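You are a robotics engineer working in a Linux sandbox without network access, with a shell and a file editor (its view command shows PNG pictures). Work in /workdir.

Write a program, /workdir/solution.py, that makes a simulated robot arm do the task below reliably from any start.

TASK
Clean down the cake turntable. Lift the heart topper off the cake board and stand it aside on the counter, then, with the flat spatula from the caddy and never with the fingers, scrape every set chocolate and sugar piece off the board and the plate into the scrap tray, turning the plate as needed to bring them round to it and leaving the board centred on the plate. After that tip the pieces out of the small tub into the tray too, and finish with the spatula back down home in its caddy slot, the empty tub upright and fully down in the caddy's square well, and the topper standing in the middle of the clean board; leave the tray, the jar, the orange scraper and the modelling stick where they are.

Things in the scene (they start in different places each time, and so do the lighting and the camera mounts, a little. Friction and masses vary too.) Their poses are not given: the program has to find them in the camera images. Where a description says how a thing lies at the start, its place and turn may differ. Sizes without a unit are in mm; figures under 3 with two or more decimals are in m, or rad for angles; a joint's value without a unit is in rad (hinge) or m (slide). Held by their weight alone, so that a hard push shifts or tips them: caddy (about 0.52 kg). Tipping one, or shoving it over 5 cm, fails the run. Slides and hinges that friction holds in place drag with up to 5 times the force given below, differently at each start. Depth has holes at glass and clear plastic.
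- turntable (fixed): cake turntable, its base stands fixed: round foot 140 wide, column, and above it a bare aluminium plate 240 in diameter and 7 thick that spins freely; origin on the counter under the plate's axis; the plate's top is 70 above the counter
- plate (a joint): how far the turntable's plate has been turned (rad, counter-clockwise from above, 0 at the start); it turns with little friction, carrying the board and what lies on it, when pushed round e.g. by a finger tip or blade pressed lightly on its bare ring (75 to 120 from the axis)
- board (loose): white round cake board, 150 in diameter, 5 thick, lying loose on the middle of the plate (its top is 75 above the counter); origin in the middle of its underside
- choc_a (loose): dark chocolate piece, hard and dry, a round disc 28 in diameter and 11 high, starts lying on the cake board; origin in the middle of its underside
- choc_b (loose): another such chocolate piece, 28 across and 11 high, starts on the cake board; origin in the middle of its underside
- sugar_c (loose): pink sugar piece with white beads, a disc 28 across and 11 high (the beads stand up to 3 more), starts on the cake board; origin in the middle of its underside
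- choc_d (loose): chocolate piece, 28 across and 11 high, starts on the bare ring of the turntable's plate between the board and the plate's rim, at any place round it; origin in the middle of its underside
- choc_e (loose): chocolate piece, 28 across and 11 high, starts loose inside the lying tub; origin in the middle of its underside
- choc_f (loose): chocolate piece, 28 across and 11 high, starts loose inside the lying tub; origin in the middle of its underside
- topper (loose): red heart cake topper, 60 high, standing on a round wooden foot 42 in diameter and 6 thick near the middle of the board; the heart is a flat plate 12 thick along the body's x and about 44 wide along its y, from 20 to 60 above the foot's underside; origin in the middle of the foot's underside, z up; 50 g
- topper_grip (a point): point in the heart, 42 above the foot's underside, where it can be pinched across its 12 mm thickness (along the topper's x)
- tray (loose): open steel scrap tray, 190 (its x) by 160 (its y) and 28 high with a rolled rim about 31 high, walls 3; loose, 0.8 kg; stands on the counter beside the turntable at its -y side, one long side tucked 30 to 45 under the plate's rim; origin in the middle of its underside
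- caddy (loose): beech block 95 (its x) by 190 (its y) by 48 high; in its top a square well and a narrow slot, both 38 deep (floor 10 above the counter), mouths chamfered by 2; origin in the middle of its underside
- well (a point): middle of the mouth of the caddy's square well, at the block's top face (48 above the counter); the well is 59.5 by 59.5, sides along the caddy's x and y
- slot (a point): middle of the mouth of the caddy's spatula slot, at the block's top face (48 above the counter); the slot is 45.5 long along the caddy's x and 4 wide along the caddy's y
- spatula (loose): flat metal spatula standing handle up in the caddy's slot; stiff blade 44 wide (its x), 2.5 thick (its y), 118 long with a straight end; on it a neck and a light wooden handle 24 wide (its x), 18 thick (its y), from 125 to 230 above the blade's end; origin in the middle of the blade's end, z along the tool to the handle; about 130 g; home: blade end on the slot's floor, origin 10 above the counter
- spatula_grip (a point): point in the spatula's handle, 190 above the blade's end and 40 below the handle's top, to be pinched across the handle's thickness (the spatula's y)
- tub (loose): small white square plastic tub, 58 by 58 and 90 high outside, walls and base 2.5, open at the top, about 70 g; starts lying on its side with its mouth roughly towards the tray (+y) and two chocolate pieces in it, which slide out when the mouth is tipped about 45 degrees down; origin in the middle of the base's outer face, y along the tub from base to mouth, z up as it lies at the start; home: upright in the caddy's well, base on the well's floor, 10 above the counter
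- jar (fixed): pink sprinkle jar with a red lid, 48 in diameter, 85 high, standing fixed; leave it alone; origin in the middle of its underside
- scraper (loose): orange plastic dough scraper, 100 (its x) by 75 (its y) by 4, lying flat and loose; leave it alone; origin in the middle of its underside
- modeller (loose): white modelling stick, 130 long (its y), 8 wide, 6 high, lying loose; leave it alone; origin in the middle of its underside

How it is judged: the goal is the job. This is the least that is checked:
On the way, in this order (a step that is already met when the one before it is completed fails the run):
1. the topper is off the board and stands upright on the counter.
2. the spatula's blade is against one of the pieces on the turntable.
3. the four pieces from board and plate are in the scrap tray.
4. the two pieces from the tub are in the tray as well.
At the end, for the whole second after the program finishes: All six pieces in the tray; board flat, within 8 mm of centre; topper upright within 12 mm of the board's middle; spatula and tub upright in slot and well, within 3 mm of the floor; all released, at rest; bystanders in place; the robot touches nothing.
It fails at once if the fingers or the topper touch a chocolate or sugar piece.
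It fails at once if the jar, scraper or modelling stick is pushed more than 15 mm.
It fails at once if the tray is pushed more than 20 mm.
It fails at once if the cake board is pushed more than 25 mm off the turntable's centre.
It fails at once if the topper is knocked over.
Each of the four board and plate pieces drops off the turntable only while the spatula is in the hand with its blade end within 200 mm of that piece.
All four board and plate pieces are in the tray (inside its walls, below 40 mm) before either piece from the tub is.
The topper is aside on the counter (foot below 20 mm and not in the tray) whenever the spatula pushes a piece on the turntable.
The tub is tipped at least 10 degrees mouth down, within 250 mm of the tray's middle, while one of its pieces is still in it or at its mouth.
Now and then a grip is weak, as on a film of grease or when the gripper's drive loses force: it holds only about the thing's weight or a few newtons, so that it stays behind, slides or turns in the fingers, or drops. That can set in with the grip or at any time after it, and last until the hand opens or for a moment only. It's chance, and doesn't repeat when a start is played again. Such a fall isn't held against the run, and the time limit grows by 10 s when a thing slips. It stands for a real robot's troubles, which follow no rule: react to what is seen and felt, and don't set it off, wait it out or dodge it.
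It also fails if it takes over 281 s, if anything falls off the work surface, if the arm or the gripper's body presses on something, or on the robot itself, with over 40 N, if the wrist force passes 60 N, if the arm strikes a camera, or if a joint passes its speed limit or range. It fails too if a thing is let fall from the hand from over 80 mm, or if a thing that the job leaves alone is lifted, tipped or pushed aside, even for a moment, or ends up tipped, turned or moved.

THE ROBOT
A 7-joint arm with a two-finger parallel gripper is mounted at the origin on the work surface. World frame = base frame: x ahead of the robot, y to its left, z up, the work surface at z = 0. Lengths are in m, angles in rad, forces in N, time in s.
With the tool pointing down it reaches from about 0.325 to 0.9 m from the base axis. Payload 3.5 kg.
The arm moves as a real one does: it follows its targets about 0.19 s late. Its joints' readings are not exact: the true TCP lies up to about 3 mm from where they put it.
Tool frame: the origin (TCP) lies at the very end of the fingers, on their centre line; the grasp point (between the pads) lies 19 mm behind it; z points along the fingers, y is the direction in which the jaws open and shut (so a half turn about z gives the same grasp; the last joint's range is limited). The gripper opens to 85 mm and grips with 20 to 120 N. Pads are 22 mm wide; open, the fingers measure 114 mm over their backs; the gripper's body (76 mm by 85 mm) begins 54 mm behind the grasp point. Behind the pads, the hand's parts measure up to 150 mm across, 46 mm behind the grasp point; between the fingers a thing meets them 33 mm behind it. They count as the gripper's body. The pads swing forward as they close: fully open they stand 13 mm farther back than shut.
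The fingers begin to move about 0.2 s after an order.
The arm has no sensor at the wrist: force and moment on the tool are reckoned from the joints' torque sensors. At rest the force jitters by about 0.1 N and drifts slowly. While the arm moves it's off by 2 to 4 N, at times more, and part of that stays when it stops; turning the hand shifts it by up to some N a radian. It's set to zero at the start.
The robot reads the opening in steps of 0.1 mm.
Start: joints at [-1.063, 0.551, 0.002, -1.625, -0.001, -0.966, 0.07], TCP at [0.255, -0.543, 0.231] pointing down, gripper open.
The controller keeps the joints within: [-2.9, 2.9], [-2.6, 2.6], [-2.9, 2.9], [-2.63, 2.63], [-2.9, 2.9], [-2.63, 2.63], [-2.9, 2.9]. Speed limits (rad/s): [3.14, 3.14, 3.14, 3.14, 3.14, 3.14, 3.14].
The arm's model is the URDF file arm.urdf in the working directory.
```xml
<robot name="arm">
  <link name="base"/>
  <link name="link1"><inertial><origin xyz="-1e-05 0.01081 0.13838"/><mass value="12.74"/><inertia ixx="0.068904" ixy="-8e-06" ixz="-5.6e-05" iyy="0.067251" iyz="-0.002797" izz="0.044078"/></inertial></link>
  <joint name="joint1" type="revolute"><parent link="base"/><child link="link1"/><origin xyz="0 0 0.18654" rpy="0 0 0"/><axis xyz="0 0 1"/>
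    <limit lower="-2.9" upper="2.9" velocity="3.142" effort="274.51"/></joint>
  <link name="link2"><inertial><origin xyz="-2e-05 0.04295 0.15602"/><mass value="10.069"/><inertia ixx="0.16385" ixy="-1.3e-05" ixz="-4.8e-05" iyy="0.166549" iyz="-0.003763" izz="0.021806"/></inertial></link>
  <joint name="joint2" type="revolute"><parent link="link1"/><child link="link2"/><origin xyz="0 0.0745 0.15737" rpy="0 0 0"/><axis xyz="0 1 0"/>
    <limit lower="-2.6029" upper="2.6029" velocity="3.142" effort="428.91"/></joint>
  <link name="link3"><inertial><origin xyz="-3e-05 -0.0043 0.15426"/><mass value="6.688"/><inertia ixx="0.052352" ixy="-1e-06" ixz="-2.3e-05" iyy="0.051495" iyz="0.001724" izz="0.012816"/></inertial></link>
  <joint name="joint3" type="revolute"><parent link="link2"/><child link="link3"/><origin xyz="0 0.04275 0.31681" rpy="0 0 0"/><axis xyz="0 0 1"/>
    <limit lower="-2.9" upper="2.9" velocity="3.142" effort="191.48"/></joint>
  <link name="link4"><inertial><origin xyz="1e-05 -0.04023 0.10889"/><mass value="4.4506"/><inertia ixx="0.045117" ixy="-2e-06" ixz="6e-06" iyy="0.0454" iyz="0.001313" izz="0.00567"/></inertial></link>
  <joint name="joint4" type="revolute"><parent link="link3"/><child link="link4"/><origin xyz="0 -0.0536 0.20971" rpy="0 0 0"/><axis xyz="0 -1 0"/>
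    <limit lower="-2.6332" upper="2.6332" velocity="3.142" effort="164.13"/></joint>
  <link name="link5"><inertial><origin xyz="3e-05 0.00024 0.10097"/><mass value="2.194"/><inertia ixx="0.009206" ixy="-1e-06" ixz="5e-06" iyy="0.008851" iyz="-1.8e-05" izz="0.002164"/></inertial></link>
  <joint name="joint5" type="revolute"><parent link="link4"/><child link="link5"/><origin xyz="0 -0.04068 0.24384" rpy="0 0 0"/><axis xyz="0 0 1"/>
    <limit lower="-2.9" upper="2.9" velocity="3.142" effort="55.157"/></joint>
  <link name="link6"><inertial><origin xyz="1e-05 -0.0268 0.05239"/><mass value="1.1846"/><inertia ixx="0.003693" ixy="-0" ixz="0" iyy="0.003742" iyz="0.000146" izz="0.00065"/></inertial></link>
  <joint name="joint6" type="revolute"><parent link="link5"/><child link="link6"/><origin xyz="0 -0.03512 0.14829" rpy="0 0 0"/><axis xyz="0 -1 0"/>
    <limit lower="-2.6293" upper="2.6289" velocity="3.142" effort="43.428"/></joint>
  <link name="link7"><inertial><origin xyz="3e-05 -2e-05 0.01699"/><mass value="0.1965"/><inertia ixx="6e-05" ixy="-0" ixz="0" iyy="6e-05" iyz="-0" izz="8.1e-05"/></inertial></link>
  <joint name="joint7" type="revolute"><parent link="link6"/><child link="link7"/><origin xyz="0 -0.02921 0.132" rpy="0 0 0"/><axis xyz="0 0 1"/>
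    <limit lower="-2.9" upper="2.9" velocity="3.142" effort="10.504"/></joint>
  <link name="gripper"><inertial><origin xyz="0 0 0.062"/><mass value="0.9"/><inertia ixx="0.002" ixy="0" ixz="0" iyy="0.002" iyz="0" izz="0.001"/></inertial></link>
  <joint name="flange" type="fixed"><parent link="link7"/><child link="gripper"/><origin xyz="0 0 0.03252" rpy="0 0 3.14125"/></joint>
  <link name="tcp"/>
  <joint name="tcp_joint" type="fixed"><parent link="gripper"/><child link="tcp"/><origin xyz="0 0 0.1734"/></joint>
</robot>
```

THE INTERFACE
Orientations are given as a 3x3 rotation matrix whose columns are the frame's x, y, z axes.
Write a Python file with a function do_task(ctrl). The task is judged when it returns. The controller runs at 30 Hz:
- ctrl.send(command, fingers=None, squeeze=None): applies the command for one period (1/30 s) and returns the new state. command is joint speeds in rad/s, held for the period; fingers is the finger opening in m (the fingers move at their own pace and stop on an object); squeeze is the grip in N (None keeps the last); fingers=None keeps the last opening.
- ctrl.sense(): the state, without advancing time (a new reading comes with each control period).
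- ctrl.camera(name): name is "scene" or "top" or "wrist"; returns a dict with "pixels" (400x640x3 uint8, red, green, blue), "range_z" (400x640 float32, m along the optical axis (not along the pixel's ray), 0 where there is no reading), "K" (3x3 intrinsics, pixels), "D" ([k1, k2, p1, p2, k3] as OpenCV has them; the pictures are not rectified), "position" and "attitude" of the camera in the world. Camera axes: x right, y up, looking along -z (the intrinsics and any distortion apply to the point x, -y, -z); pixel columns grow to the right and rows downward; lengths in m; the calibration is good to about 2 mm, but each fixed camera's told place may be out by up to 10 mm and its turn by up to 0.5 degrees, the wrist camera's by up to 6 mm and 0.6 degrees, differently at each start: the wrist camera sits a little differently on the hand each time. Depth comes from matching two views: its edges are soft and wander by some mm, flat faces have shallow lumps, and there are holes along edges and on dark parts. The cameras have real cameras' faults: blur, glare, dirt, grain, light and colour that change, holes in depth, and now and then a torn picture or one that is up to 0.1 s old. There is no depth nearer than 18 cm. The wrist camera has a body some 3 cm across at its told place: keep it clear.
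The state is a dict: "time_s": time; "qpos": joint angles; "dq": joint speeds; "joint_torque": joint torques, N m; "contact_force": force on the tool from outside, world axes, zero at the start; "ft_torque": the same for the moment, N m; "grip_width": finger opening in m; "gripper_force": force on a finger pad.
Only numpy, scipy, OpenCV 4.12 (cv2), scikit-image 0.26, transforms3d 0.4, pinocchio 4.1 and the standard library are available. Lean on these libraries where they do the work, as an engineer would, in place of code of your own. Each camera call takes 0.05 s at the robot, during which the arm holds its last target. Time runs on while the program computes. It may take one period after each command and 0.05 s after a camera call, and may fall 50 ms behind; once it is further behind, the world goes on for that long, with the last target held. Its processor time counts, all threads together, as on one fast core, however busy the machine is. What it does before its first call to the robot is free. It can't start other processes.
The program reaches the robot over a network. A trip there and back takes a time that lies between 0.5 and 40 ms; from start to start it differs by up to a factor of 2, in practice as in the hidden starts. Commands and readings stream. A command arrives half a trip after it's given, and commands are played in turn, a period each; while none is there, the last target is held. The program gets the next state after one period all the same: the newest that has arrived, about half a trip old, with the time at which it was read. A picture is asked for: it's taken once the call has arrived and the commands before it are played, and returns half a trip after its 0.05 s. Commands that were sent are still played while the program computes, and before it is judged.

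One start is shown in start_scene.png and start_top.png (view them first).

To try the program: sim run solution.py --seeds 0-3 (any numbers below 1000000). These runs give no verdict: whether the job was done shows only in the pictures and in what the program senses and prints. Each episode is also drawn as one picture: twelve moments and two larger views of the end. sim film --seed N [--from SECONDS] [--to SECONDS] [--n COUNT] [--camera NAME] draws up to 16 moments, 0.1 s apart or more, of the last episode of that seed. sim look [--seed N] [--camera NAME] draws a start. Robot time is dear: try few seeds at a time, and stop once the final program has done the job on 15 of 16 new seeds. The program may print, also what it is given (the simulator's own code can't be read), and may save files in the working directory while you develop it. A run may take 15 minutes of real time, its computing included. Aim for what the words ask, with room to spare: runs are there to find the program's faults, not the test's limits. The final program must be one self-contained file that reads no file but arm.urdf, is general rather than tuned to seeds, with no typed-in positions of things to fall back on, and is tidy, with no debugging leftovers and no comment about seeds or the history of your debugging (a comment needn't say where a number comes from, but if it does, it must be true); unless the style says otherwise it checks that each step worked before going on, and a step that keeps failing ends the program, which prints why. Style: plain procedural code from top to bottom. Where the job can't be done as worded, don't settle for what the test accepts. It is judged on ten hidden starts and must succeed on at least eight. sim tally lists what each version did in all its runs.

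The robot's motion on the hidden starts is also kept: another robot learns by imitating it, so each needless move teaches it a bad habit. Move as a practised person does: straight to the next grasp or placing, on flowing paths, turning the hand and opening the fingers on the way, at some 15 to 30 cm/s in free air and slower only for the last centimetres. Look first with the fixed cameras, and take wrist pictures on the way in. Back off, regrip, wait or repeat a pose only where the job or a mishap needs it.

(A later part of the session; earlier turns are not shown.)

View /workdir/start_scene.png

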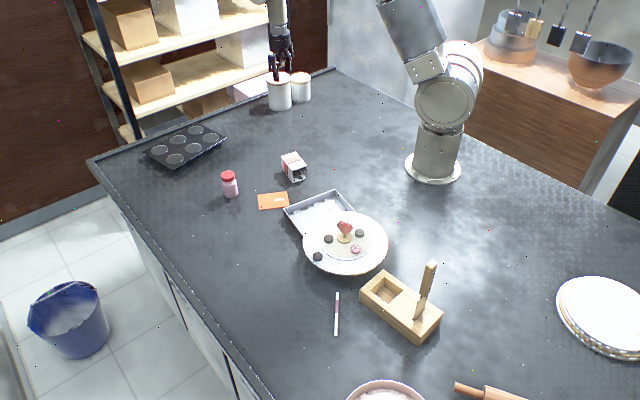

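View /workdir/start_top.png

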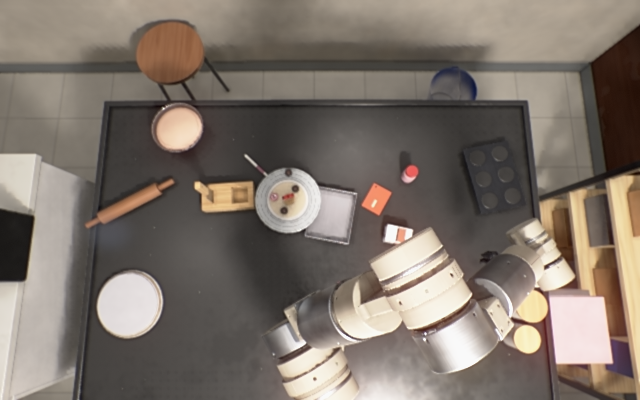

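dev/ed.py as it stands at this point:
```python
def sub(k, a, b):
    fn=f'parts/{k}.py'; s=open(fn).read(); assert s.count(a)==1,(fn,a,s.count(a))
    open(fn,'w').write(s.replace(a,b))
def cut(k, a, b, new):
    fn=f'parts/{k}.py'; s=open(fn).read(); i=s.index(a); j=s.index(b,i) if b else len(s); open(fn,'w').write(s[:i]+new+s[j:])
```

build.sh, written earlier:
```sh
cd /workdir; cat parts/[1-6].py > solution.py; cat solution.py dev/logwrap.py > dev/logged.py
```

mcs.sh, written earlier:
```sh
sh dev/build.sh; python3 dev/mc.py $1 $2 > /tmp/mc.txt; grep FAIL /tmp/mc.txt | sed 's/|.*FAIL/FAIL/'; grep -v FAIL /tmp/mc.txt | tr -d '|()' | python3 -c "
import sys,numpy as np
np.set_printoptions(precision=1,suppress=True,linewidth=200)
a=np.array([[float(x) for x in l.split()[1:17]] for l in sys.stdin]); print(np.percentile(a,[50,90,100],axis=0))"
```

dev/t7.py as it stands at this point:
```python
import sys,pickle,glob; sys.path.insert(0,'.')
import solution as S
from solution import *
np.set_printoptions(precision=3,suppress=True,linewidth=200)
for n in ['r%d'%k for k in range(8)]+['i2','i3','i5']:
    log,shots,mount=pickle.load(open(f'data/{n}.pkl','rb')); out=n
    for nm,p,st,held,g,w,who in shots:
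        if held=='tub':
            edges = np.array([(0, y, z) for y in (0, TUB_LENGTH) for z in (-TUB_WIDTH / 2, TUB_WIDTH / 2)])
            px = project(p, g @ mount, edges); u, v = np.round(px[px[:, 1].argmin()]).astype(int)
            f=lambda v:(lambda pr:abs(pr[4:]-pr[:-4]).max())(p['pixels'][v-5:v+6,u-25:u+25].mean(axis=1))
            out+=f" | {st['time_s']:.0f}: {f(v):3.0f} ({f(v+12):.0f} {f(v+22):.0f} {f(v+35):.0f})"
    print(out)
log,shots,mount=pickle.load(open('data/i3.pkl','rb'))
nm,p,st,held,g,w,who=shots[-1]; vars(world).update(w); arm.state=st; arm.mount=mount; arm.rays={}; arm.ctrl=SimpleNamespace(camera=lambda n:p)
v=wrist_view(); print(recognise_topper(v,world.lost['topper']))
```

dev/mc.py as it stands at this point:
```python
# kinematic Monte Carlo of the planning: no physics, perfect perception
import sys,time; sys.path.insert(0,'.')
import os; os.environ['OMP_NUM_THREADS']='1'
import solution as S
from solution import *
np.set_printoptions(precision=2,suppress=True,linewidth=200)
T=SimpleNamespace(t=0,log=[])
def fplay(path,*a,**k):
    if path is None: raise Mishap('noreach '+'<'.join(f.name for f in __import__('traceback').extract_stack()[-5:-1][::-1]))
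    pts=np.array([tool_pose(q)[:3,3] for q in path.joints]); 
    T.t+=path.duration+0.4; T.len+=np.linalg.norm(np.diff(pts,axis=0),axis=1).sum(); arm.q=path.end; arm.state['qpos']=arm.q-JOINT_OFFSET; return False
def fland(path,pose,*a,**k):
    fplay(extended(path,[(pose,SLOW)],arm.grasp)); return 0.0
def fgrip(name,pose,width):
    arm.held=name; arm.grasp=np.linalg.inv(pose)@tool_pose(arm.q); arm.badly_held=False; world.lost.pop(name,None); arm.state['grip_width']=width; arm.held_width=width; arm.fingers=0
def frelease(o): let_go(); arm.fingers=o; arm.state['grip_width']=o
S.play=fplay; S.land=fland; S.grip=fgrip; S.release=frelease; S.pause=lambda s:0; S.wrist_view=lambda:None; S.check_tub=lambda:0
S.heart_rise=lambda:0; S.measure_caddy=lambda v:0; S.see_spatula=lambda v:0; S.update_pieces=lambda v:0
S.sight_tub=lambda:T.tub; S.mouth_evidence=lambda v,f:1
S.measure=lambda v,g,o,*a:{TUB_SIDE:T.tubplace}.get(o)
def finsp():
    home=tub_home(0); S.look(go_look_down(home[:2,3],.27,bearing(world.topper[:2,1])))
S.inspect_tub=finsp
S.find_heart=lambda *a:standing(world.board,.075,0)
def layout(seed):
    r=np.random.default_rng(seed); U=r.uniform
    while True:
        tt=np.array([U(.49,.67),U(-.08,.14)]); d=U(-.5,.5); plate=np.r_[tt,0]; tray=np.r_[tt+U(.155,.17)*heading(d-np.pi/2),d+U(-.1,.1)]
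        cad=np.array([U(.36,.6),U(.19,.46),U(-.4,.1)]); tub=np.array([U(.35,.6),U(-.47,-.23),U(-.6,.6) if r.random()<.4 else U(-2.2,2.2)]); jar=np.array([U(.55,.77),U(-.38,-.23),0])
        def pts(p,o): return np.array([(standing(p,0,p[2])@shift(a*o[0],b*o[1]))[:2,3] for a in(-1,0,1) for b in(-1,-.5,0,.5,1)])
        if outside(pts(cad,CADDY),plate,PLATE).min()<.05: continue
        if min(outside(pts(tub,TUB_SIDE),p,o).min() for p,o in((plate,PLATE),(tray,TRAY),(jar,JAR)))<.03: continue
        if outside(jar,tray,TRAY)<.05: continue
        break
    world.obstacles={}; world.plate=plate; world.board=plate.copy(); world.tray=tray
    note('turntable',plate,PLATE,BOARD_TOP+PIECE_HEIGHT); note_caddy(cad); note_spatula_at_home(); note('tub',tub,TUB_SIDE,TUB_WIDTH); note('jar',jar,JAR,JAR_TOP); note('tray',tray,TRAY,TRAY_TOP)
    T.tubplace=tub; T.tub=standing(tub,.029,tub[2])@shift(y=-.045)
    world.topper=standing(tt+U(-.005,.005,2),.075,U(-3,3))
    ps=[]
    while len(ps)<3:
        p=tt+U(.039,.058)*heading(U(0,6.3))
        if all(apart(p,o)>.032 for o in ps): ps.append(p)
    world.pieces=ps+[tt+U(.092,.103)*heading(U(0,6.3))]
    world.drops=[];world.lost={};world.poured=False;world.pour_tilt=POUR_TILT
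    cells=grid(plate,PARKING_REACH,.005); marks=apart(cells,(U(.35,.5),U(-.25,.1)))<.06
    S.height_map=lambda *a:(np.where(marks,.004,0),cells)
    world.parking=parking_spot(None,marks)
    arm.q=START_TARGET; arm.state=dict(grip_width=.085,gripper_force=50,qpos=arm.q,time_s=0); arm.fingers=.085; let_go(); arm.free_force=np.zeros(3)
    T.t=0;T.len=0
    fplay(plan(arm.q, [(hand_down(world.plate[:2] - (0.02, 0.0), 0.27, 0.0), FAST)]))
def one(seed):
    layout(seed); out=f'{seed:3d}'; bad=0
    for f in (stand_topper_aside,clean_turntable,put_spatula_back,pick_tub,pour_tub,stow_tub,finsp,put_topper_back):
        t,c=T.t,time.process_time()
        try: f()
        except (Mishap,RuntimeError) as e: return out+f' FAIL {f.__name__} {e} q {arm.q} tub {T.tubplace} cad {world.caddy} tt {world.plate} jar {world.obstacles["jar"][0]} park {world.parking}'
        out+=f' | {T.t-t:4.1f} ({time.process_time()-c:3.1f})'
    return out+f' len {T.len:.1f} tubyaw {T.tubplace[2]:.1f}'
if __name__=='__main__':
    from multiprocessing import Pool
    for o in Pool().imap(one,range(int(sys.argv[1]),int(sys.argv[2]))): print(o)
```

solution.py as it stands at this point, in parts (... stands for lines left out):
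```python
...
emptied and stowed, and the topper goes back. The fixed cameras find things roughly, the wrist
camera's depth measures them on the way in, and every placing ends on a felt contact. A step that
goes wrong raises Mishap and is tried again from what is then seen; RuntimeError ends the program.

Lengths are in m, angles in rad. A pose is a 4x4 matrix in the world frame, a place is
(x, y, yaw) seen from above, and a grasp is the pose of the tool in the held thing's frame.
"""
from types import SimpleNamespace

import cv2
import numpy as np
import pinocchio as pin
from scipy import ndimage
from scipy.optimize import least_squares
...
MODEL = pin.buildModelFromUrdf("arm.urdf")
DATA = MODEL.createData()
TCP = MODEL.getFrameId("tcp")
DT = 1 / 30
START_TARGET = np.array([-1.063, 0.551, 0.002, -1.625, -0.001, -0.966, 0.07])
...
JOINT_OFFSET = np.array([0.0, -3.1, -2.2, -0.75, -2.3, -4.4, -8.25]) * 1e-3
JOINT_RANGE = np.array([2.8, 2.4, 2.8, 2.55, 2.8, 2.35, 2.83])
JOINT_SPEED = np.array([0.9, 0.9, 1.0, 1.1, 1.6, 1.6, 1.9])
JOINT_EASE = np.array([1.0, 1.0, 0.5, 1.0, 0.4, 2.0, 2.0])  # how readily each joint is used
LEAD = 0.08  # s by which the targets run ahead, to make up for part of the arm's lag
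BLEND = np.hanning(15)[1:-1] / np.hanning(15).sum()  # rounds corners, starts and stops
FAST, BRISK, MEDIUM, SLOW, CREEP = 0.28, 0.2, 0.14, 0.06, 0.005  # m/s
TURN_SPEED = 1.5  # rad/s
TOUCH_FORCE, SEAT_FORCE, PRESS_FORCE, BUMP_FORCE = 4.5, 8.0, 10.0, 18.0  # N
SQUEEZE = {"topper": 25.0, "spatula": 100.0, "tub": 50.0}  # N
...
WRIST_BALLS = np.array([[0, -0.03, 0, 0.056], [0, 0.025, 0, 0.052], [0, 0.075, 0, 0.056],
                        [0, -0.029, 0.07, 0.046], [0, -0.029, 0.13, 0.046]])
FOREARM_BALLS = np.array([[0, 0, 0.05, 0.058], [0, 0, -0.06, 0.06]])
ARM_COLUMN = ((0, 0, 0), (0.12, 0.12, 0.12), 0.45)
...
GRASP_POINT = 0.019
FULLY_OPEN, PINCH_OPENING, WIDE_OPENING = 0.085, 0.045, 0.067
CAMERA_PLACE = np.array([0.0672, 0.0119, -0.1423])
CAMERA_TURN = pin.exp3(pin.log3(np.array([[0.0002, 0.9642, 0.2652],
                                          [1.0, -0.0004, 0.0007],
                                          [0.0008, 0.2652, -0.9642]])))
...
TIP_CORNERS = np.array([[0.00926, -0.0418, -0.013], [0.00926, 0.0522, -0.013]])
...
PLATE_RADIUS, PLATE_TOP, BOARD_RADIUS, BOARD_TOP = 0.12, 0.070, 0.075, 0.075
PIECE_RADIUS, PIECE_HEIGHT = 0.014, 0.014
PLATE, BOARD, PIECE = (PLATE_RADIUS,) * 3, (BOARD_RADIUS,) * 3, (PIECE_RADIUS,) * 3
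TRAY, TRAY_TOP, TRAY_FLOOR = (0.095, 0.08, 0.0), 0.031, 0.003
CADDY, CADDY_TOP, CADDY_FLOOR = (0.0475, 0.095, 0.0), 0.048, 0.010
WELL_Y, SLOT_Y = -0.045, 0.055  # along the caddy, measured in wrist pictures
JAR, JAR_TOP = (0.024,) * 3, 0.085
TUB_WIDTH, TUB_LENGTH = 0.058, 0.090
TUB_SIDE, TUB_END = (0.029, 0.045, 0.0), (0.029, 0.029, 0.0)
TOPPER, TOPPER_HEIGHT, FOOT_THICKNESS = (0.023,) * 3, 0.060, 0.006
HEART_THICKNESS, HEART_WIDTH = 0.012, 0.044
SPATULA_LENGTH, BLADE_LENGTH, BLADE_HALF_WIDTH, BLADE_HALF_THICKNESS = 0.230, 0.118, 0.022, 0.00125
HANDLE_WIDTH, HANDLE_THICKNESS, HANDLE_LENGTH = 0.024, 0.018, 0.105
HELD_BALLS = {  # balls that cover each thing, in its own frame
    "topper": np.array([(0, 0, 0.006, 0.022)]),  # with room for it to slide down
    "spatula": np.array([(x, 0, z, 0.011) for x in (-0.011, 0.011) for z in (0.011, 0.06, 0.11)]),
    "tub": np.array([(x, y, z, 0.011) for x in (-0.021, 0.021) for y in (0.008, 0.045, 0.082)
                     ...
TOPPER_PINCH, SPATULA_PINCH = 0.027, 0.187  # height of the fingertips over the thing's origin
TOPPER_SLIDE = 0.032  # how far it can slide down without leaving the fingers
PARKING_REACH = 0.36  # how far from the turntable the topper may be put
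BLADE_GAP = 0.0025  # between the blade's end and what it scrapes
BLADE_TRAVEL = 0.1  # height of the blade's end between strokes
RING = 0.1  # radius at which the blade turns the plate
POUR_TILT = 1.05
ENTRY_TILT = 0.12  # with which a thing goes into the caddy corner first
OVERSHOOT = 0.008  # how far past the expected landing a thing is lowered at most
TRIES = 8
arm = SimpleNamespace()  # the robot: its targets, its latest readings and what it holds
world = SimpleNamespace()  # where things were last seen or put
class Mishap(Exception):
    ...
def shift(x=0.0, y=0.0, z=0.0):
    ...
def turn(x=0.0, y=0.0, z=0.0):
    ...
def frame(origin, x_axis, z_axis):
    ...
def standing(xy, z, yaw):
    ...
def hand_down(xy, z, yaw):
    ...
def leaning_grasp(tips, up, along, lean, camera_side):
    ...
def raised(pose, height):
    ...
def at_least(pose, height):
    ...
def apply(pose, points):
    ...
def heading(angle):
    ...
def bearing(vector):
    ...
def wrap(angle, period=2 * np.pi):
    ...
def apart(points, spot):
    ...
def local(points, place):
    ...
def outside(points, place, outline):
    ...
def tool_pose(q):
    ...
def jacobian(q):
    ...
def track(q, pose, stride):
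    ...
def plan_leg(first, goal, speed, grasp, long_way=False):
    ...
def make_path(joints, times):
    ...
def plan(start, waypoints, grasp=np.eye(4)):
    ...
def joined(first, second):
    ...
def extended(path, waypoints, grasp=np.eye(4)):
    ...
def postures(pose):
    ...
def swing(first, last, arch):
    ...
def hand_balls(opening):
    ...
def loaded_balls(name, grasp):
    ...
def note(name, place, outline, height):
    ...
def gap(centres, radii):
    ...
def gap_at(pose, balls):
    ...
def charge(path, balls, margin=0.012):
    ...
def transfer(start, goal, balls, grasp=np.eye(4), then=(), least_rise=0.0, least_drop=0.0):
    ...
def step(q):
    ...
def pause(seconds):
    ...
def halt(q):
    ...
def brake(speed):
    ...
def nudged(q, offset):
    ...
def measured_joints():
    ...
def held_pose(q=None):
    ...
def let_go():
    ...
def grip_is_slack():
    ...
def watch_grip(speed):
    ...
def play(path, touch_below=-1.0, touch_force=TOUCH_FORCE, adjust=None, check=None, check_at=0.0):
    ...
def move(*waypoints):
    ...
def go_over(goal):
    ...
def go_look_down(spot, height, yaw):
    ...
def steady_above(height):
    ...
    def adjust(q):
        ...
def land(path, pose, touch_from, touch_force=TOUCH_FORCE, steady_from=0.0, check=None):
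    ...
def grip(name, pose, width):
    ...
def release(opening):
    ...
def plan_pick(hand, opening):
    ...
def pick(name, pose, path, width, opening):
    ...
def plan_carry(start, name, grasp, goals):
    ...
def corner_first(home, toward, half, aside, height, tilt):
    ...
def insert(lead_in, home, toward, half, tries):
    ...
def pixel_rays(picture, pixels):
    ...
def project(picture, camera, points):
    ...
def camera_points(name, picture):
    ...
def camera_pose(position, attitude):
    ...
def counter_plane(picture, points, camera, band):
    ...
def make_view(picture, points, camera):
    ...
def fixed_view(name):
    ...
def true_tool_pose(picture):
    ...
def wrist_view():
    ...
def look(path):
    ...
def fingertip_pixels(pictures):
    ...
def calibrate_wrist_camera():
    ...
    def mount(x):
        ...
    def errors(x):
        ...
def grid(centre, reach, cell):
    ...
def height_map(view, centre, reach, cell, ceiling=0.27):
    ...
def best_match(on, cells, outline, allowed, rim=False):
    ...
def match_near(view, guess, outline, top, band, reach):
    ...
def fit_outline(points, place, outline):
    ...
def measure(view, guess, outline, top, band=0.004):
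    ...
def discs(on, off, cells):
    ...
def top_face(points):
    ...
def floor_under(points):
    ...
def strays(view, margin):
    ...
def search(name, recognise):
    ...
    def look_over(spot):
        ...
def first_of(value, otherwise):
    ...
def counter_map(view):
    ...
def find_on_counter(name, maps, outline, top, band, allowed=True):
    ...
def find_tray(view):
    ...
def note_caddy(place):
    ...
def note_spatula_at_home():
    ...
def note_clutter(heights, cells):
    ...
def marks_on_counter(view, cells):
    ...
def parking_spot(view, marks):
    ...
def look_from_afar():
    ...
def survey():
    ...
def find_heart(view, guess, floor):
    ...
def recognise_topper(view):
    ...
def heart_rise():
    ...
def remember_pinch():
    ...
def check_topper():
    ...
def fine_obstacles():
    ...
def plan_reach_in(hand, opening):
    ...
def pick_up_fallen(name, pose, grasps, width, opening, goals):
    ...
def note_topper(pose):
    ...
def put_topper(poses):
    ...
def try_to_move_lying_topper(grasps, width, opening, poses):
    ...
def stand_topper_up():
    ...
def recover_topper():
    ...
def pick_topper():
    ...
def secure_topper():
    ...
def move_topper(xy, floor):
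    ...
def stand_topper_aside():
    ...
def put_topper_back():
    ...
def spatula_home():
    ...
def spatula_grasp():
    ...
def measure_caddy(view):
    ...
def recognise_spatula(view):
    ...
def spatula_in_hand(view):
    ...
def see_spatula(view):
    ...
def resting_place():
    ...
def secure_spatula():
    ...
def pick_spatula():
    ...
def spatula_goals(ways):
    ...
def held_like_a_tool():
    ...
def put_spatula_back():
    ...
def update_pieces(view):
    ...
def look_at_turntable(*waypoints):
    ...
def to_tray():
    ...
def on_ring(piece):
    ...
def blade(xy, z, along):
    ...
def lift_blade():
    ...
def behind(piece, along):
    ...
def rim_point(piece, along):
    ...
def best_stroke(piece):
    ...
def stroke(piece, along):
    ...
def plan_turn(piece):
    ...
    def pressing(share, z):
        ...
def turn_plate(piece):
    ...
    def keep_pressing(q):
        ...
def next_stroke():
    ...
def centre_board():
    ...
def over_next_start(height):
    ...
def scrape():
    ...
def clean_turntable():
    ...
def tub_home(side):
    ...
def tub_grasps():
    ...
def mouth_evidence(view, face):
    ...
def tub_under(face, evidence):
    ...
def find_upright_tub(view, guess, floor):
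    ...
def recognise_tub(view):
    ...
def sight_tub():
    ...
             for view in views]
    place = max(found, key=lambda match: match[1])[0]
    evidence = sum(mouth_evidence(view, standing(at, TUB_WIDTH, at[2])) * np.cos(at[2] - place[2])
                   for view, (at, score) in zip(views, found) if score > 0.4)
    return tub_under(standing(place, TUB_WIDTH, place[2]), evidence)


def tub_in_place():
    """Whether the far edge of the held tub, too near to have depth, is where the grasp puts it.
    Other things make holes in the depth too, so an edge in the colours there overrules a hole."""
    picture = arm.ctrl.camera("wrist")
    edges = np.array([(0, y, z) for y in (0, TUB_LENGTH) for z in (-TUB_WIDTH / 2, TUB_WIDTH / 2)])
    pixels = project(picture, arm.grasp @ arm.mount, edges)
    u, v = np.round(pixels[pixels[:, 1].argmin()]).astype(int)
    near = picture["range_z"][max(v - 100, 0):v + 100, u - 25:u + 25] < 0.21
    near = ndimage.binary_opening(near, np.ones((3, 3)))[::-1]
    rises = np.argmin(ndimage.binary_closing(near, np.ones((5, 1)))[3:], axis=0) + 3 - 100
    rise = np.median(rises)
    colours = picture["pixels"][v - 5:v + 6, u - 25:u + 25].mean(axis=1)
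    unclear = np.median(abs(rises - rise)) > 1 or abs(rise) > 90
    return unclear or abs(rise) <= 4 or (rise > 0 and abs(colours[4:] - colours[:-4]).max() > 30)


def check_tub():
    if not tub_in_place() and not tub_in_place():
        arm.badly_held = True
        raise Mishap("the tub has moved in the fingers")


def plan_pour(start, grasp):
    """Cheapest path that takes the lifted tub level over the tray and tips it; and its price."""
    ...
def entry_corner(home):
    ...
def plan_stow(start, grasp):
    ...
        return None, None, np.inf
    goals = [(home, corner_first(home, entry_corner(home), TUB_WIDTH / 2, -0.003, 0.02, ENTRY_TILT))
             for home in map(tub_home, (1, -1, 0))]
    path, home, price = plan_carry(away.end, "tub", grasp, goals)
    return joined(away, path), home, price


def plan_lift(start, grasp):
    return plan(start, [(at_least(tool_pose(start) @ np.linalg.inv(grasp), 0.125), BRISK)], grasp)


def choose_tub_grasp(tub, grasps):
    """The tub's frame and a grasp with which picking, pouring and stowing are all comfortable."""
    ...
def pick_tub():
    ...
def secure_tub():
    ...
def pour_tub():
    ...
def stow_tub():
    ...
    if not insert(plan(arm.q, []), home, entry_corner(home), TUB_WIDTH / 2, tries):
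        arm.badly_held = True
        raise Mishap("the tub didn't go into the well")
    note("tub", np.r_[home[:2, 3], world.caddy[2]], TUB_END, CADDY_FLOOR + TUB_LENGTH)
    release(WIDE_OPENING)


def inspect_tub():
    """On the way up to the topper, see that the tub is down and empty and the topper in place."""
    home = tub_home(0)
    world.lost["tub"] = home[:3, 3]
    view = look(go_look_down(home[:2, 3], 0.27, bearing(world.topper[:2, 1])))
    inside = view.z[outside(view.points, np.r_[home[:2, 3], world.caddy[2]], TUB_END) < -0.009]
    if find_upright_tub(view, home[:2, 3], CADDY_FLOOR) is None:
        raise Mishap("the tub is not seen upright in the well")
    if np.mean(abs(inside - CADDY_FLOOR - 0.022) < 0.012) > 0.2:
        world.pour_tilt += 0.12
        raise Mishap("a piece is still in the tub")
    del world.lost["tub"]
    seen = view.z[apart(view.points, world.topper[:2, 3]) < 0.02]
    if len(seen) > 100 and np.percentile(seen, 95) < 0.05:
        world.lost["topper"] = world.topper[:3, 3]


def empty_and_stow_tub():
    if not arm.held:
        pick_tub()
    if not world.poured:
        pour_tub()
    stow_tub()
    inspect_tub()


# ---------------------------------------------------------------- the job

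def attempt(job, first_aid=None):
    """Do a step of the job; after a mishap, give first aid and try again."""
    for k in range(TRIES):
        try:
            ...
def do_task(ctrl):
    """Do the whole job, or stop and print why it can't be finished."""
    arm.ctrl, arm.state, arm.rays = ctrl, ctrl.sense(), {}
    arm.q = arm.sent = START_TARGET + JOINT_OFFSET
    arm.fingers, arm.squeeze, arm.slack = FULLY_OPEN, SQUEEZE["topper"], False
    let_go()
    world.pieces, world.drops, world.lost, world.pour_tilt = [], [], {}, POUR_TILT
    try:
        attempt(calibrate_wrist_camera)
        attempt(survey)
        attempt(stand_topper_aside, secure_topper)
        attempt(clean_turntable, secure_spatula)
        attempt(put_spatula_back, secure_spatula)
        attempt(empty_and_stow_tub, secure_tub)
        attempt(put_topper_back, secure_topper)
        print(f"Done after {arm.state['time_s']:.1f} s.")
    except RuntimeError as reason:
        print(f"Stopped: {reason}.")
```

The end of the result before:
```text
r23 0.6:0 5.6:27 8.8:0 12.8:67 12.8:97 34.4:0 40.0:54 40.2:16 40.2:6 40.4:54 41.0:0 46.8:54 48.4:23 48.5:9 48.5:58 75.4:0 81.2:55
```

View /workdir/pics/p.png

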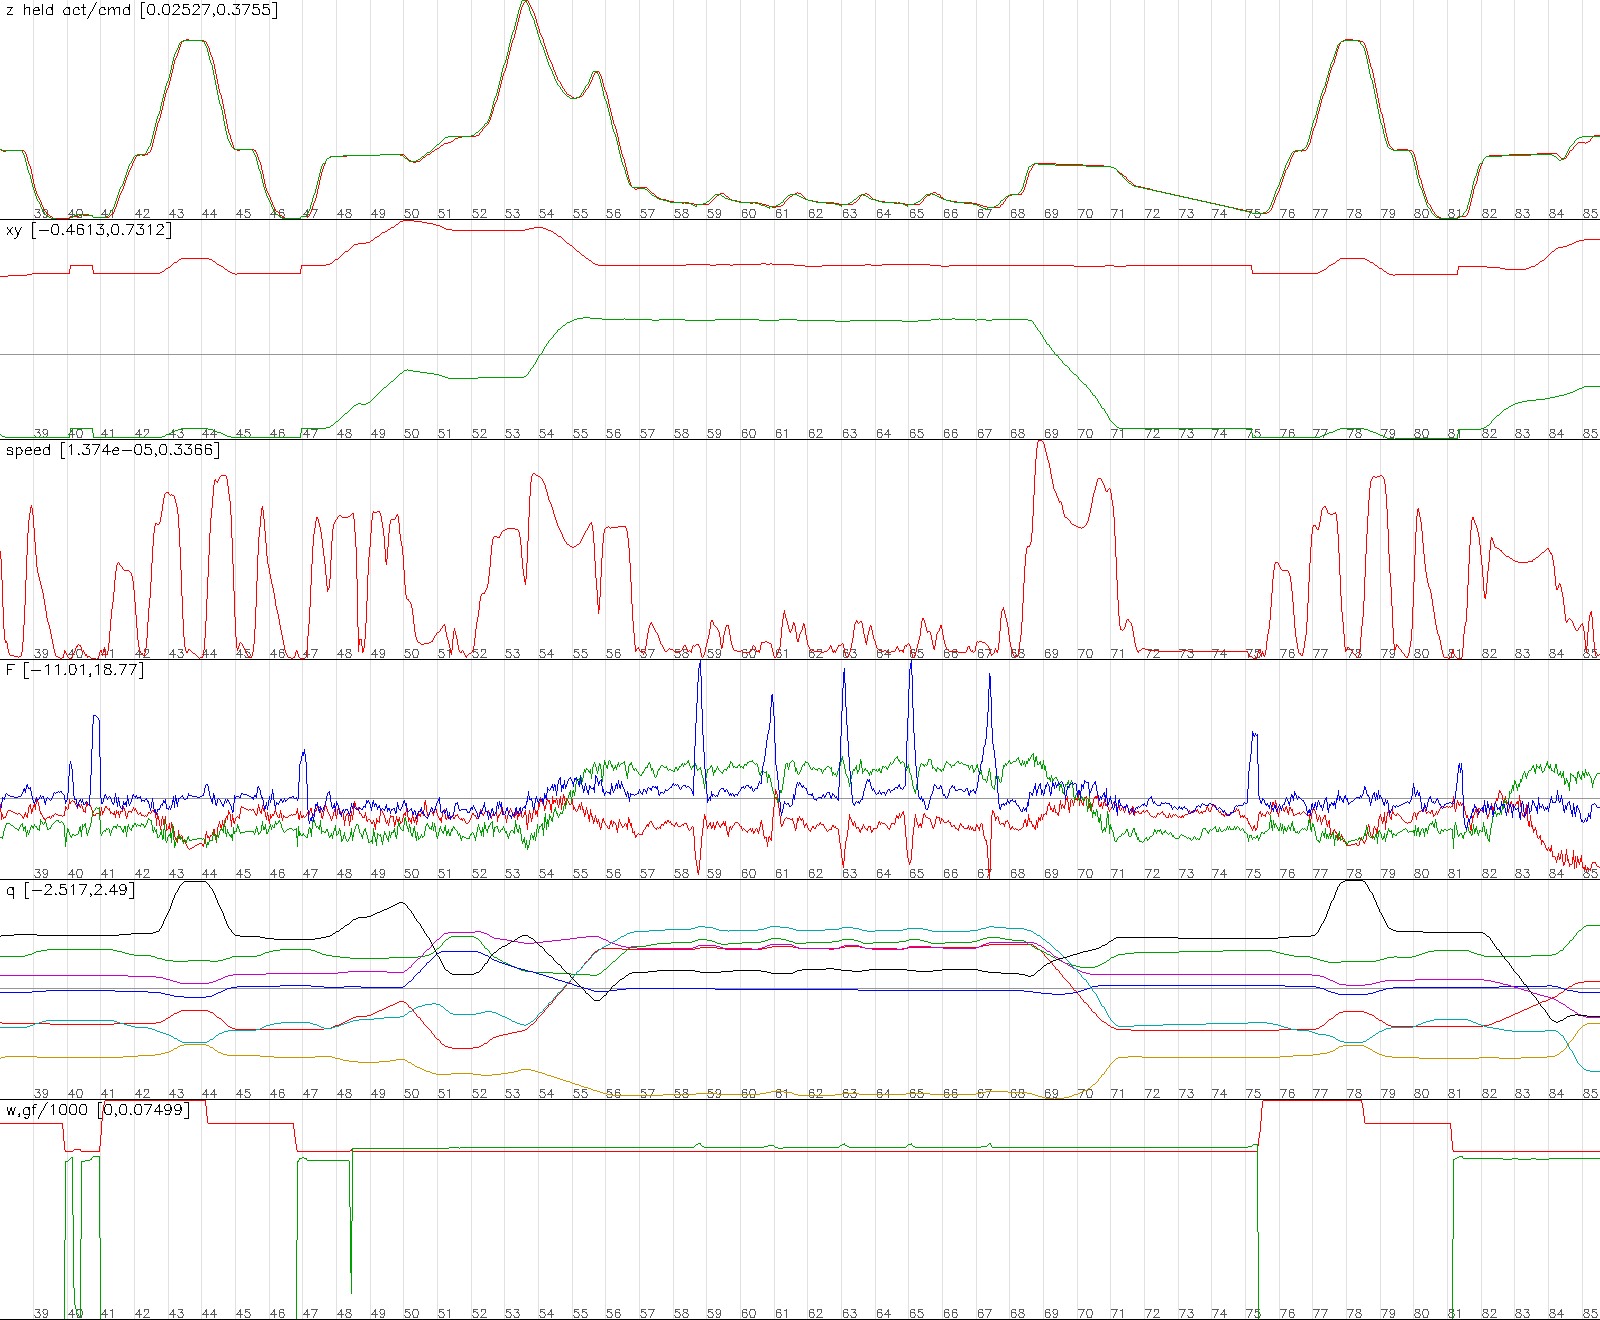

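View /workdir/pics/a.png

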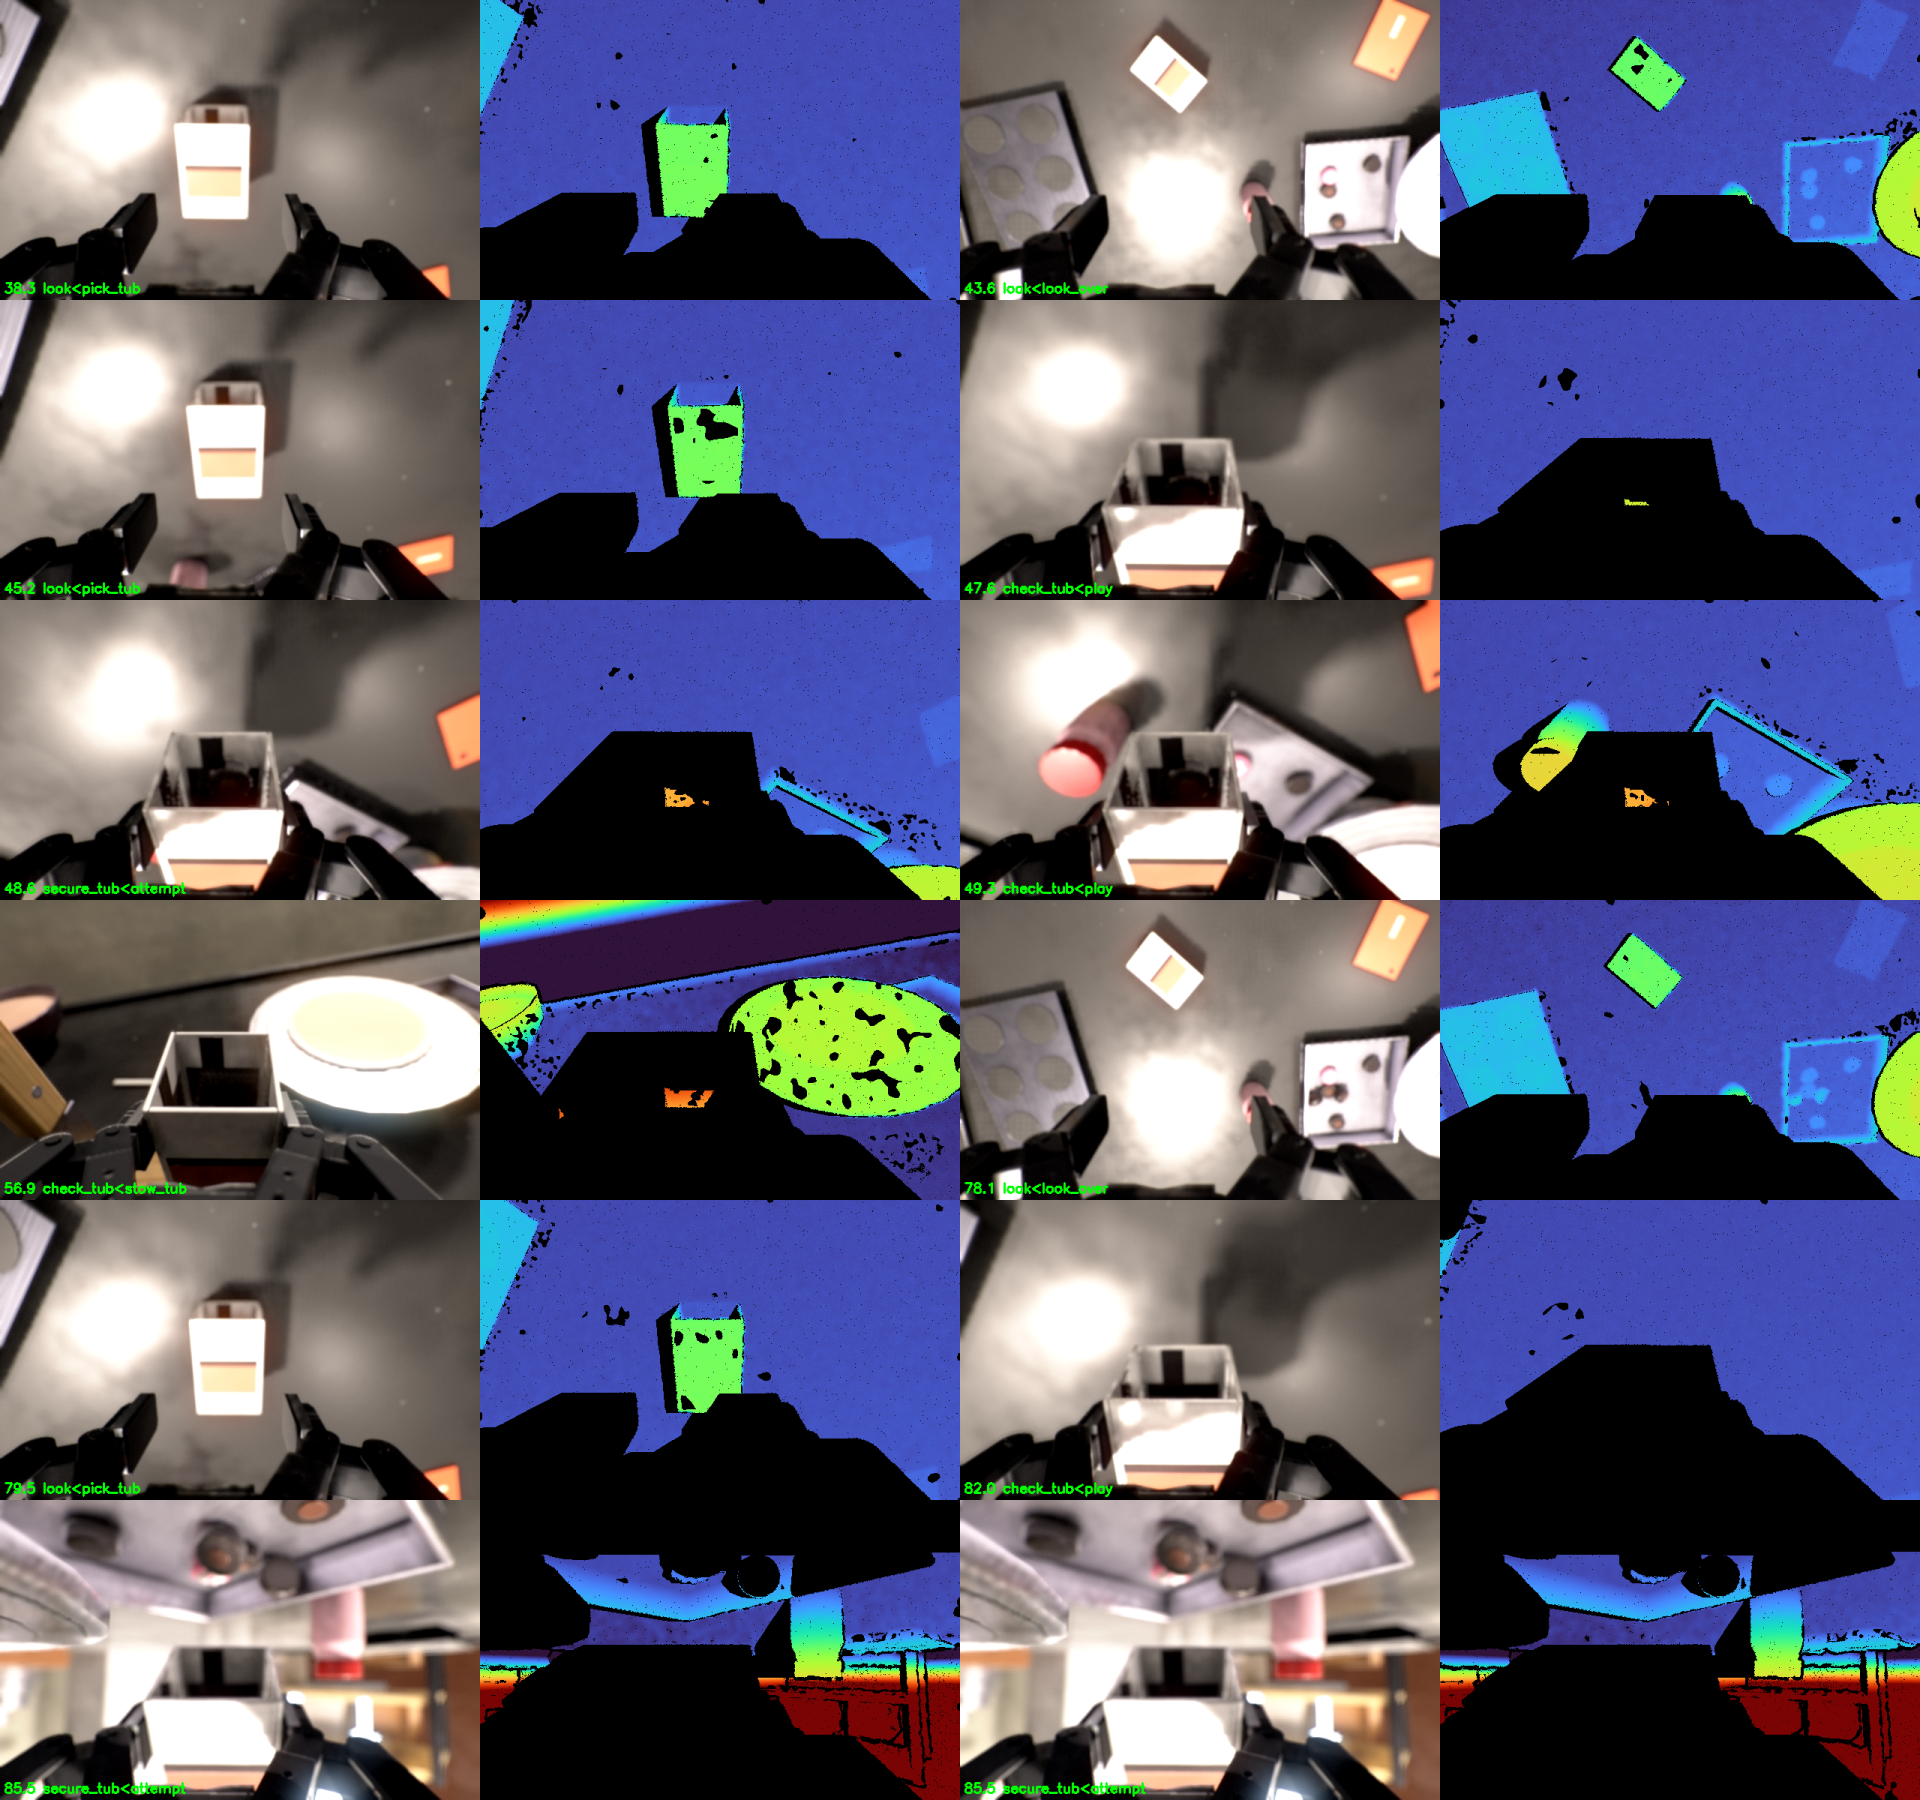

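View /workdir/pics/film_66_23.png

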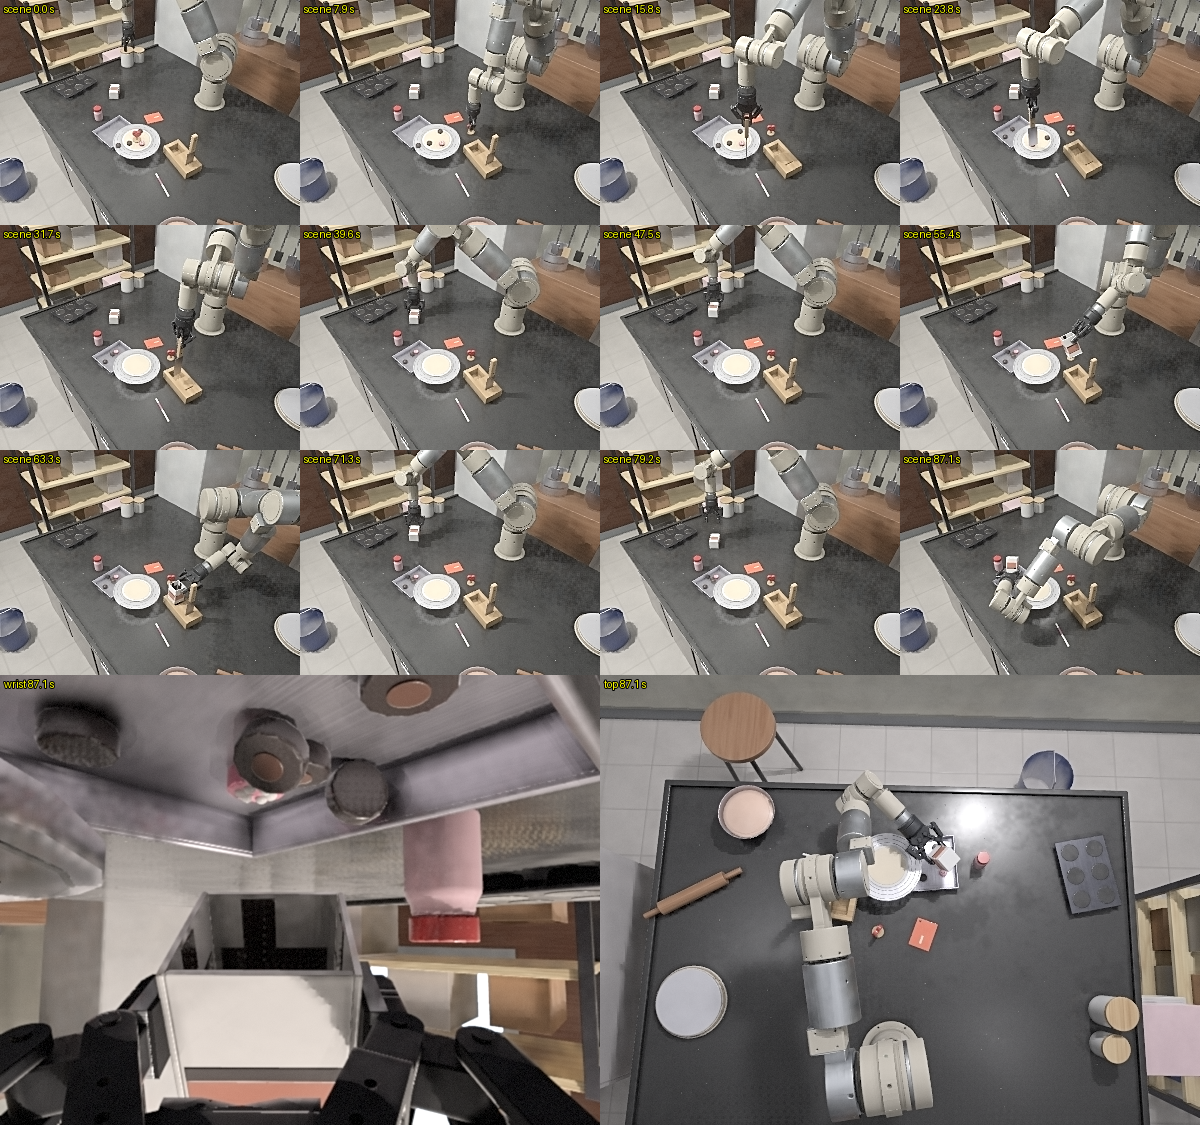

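```bash
cd /workdir && python3 - <<'E'
import sys; sys.path.insert(0,'dev')
from ed import *
cut(6,'def tub_in_place','def check_tub','''def tub_in_place():
    """Whether the far edge of the held tub, too near to have depth, is where the grasp puts it.
    A hole in the depth is taken for the tub only if it has a straight top and depth beside it."""
    picture = arm.ctrl.camera("wrist")
    corners = np.array([(x, y, z) for x in (-TUB_WIDTH / 2, TUB_WIDTH / 2) for y in (0, TUB_LENGTH)
                        for z in (-TUB_WIDTH / 2, TUB_WIDTH / 2)])
    pixels = project(picture, arm.grasp @ arm.mount, corners)
    far_edge = pixels[pixels[:, 1].argsort()[:2]]
    u, v = np.round(far_edge.mean(axis=0)).astype(int)
    near = picture["range_z"] < 0.21
    strip = ndimage.binary_opening(near[max(v - 100, 0):v + 100, u - 25:u + 25], np.ones((3, 3)))
    tops = v + 97 - np.argmin(ndimage.binary_closing(strip[::-1], np.ones((5, 1)))[3:], axis=0)
    top, right = int(np.median(tops)), int(far_edge[:, 0].max())
    clear = (np.median(abs(tops - top)) <= 1 and abs(top - v) < 90
             and near[top + 2:top + 6, right + 5:right + 100].mean() < 0.5)
    return not clear or abs(top - v) <= 4


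''')
sub(6,'''    if not tub_in_place() and not tub_in_place():
        arm.badly_held = True
''','''    if not tub_in_place() and not tub_in_place():  # one picture alone may be torn
''')
cut(6,'def plan_lift','def inspect_tub','''def plan_tub(tub, grasps):
    """Choose a grasp with which picking, pouring and stowing are all comfortable; return it with
    the tub's frame, the paths and the tub's home."""
    world.obstacles.pop("tub", None)
    frames = [tub] if tub[2, 1] < 0.9 else [tub @ turn(y=k * np.pi / 2) for k in range(4)]
    best, best_price = None, np.inf
    for grasp, pose in product(grasps, frames):
        reach, price = plan_pick(pose @ grasp, WIDE_OPENING)
        lift = price < best_price and plan(reach.end, [(raised(pose @ grasp, 0.1), BRISK)])
        pour, pour_price = plan_pour(lift.end, grasp) if lift else (None, np.inf)
        if price + pour_price >= best_price:
            continue
        stow, home, stow_price = plan_stow(pour.end, grasp)
        price += pour_price + stow_price
        if price < best_price:
            best_price, best = price, SimpleNamespace(pose=pose, grasp=grasp, reach=reach,
                                                      pour=joined(lift, pour), stow=stow, home=home)
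            if price < reach.duration + min(pour.duration + stow.duration, 8.0) + 1.5:
                break
    if best is None:
        raise RuntimeError("no grasp of the tub lets the arm both empty and stow it")
    return best


def pick_tub():
    """Pick the tub up, measuring it and the jar on the way down if it lies on the counter; return
    the plan for it."""
    if "tub" in world.lost:
        world.tub = search("tub", recognise_tub)
    elif world.tub is None:
        world.tub = sight_tub()
    world.lost["tub"] = world.tub[:3, 3]
    way = plan_tub(world.tub, tub_grasps())
    if way.pose[2, 2] > 0.999 and way.pose[2, 3] < TUB_WIDTH / 2 + 0.002:
        arm.fingers = WIDE_OPENING
        view = look(go_over(raised(way.pose @ way.grasp, 0.11)))
        middle = apply(way.pose, np.array([0, TUB_LENGTH / 2, 0]))
        place = measure(view, middle, TUB_SIDE, TUB_WIDTH)
        if place is None:
            raise Mishap("the tub is not seen from above")
        jar = world.obstacles["jar"][0]
        note("jar", first_of(measure(view, jar, JAR, JAR_TOP), jar), JAR, JAR_TOP)
        face = standing(place, TUB_WIDTH, place[2])
        way = plan_tub(tub_under(face, mouth_evidence(view, face)), [way.grasp] + tub_grasps())
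    world.tub = way.pose
    pick("tub", way.pose, way.reach, TUB_WIDTH, WIDE_OPENING)
    return way


def put_tub_down():
    """After a mishap: set the tub back where it came from, to be picked afresh. If it has turned
    far in the fingers it lands early, and has to be looked for."""
    if not arm.held:
        return
    arm.badly_held, path = True, plan(arm.q, [])
    if apart(held_pose()[:2, 3], world.tub[:2, 3]) > 0.01:
        path = transfer(arm.q, raised(world.tub, 0.08), loaded_balls("tub", arm.grasp), arm.grasp,
                        least_rise=0.05)[0]
    if land(path, world.tub, 0.05) > 0.01 or world.tub[2, 2] < 0.999:
        world.lost["tub"] = world.tub[:3, 3]
    release(WIDE_OPENING)
    move((raised(held_pose(), 0.06), MEDIUM))


def seat_tub(home):
    """Lower the tub, which is over the well, down into it and let go."""
    check_tub()
    tries = [(ENTRY_TILT, 0.003 * np.array(offset))
             for offset in ((0, 0), (1, 1), (-1, -1), (1, -1), (-1, 1))]
    if not insert(plan(arm.q, []), home, entry_corner(home), TUB_WIDTH / 2, tries):
        raise Mishap("the tub didn't go into the well")
    note("tub", np.r_[home[:2, 3], world.caddy[2]], TUB_END, CADDY_FLOOR + TUB_LENGTH)
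    release(WIDE_OPENING)


''')
cut(6,'def empty_and_stow_tub','# -------','''def empty_and_stow_tub():
    way = pick_tub()
    play(way.pour, check=check_tub, check_at=0.65)
    pause(0.4)  # the pieces slide out
    play(way.stow)
    seat_tub(way.home)
    inspect_tub()


''')
sub(6,'empty_and_stow_tub, secure_tub','empty_and_stow_tub, put_tub_down')
sub(6,'''    world.pieces, world.drops, world.lost, world.pour_tilt = [], [], {}, POUR_TILT
''','''    world.pieces, world.drops, world.lost = [], [], {}
    world.tub, world.pour_tilt = None, POUR_TILT
''')
sub(1,'from types import','from itertools import product\nfrom types import')
E
sh dev/build.sh
sed -i 's/pick_tub,pour_tub,stow_tub,finsp,/ftub,fpour,fstow,finsp,/; s/world.poured=False/world.tub=None/; s/^def layout/def ftub(): T.way=pick_tub()\ndef fpour(): fplay(T.way.pour)\ndef fstow(): fplay(T.way.stow); seat_tub(T.way.home)\ndef layout/' dev/mc.py; sh dev/mcs.sh 0 300
cat > dev/t7.py <<'E'
import sys,pickle,glob; sys.path.insert(0,'.')
from solution import *
for n in ['r%d'%k for k in [*range(8),20,21,22,23]]+['i2','i5','i10','i11']:
    log,shots,arm.mount=pickle.load(open(f'data/{n}.pkl','rb')); out=n
    for nm,p,st,held,g,w,who in shots:
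        if held=='tub':
            arm.grasp=g; arm.ctrl=SimpleNamespace(camera=lambda n:p); out+=f" {st['time_s']:.1f}:{'ok' if tub_in_place() else 'MOVED'}"
    print(out)
E
python3 dev/t7.py
```

```text
238 FAIL ftub no grasp of the tub lets the arm both empty and stow it q [ 0.6   0.43  0.02 -1.96 -0.01 -0.75  0.66] tub [ 0.51 -0.43  1.71] cad [ 0.42  0.2  -0.03] tt [0.65 0.06 0.  ] jar [ 0.69 -0.32  0.  ] park [0.45 0.  ]
[[ 3.8  0.1 19.6  0.   3.7  0.   4.7  0.4  3.4  0.   5.8  0.   2.2  0.1  5.3  0.1]
 [ 4.1  0.1 21.8  0.   4.1  0.   5.2  0.7  4.7  0.   6.5  0.   3.   0.5  5.9  0.1]
 [ 4.3  0.2 27.7  0.1  4.5  0.   9.   1.8  6.2  0.   8.6  0.   5.   0.6  6.6  0.3]]
r0 48.2:ok 50.1:ok 53.0:ok
r1 51.2:ok 54.1:ok 57.2:ok
r2 41.0:ok 44.0:ok 47.2:ok
r3 44.2:ok 48.1:ok 51.3:ok
r4 42.8:ok 47.8:ok 51.5:ok
r5 42.7:ok 46.1:ok 49.5:ok
r6 42.5:ok 45.6:ok 49.2:ok
r7 43.5:ok 47.1:ok 50.4:ok
r20 42.0:ok 47.7:ok
r21 47.0:ok 52.9:ok
r22 42.1:ok 49.6:ok
r23 47.6:ok 48.6:MOVED 49.3:MOVED 56.9:MOVED 82.0:ok 85.5:ok 85.5:ok 85.5:ok 85.5:ok
i2 61.1:ok 63.6:ok 66.5:ok
i5 46.2:ok 49.8:ok 49.8:ok 56.9:ok 61.4:ok 65.0:ok
i10 53.7:ok 69.8:ok 70.8:ok 71.5:ok 78.5:ok
i11 42.8:ok 62.8:ok 72.0:ok
```

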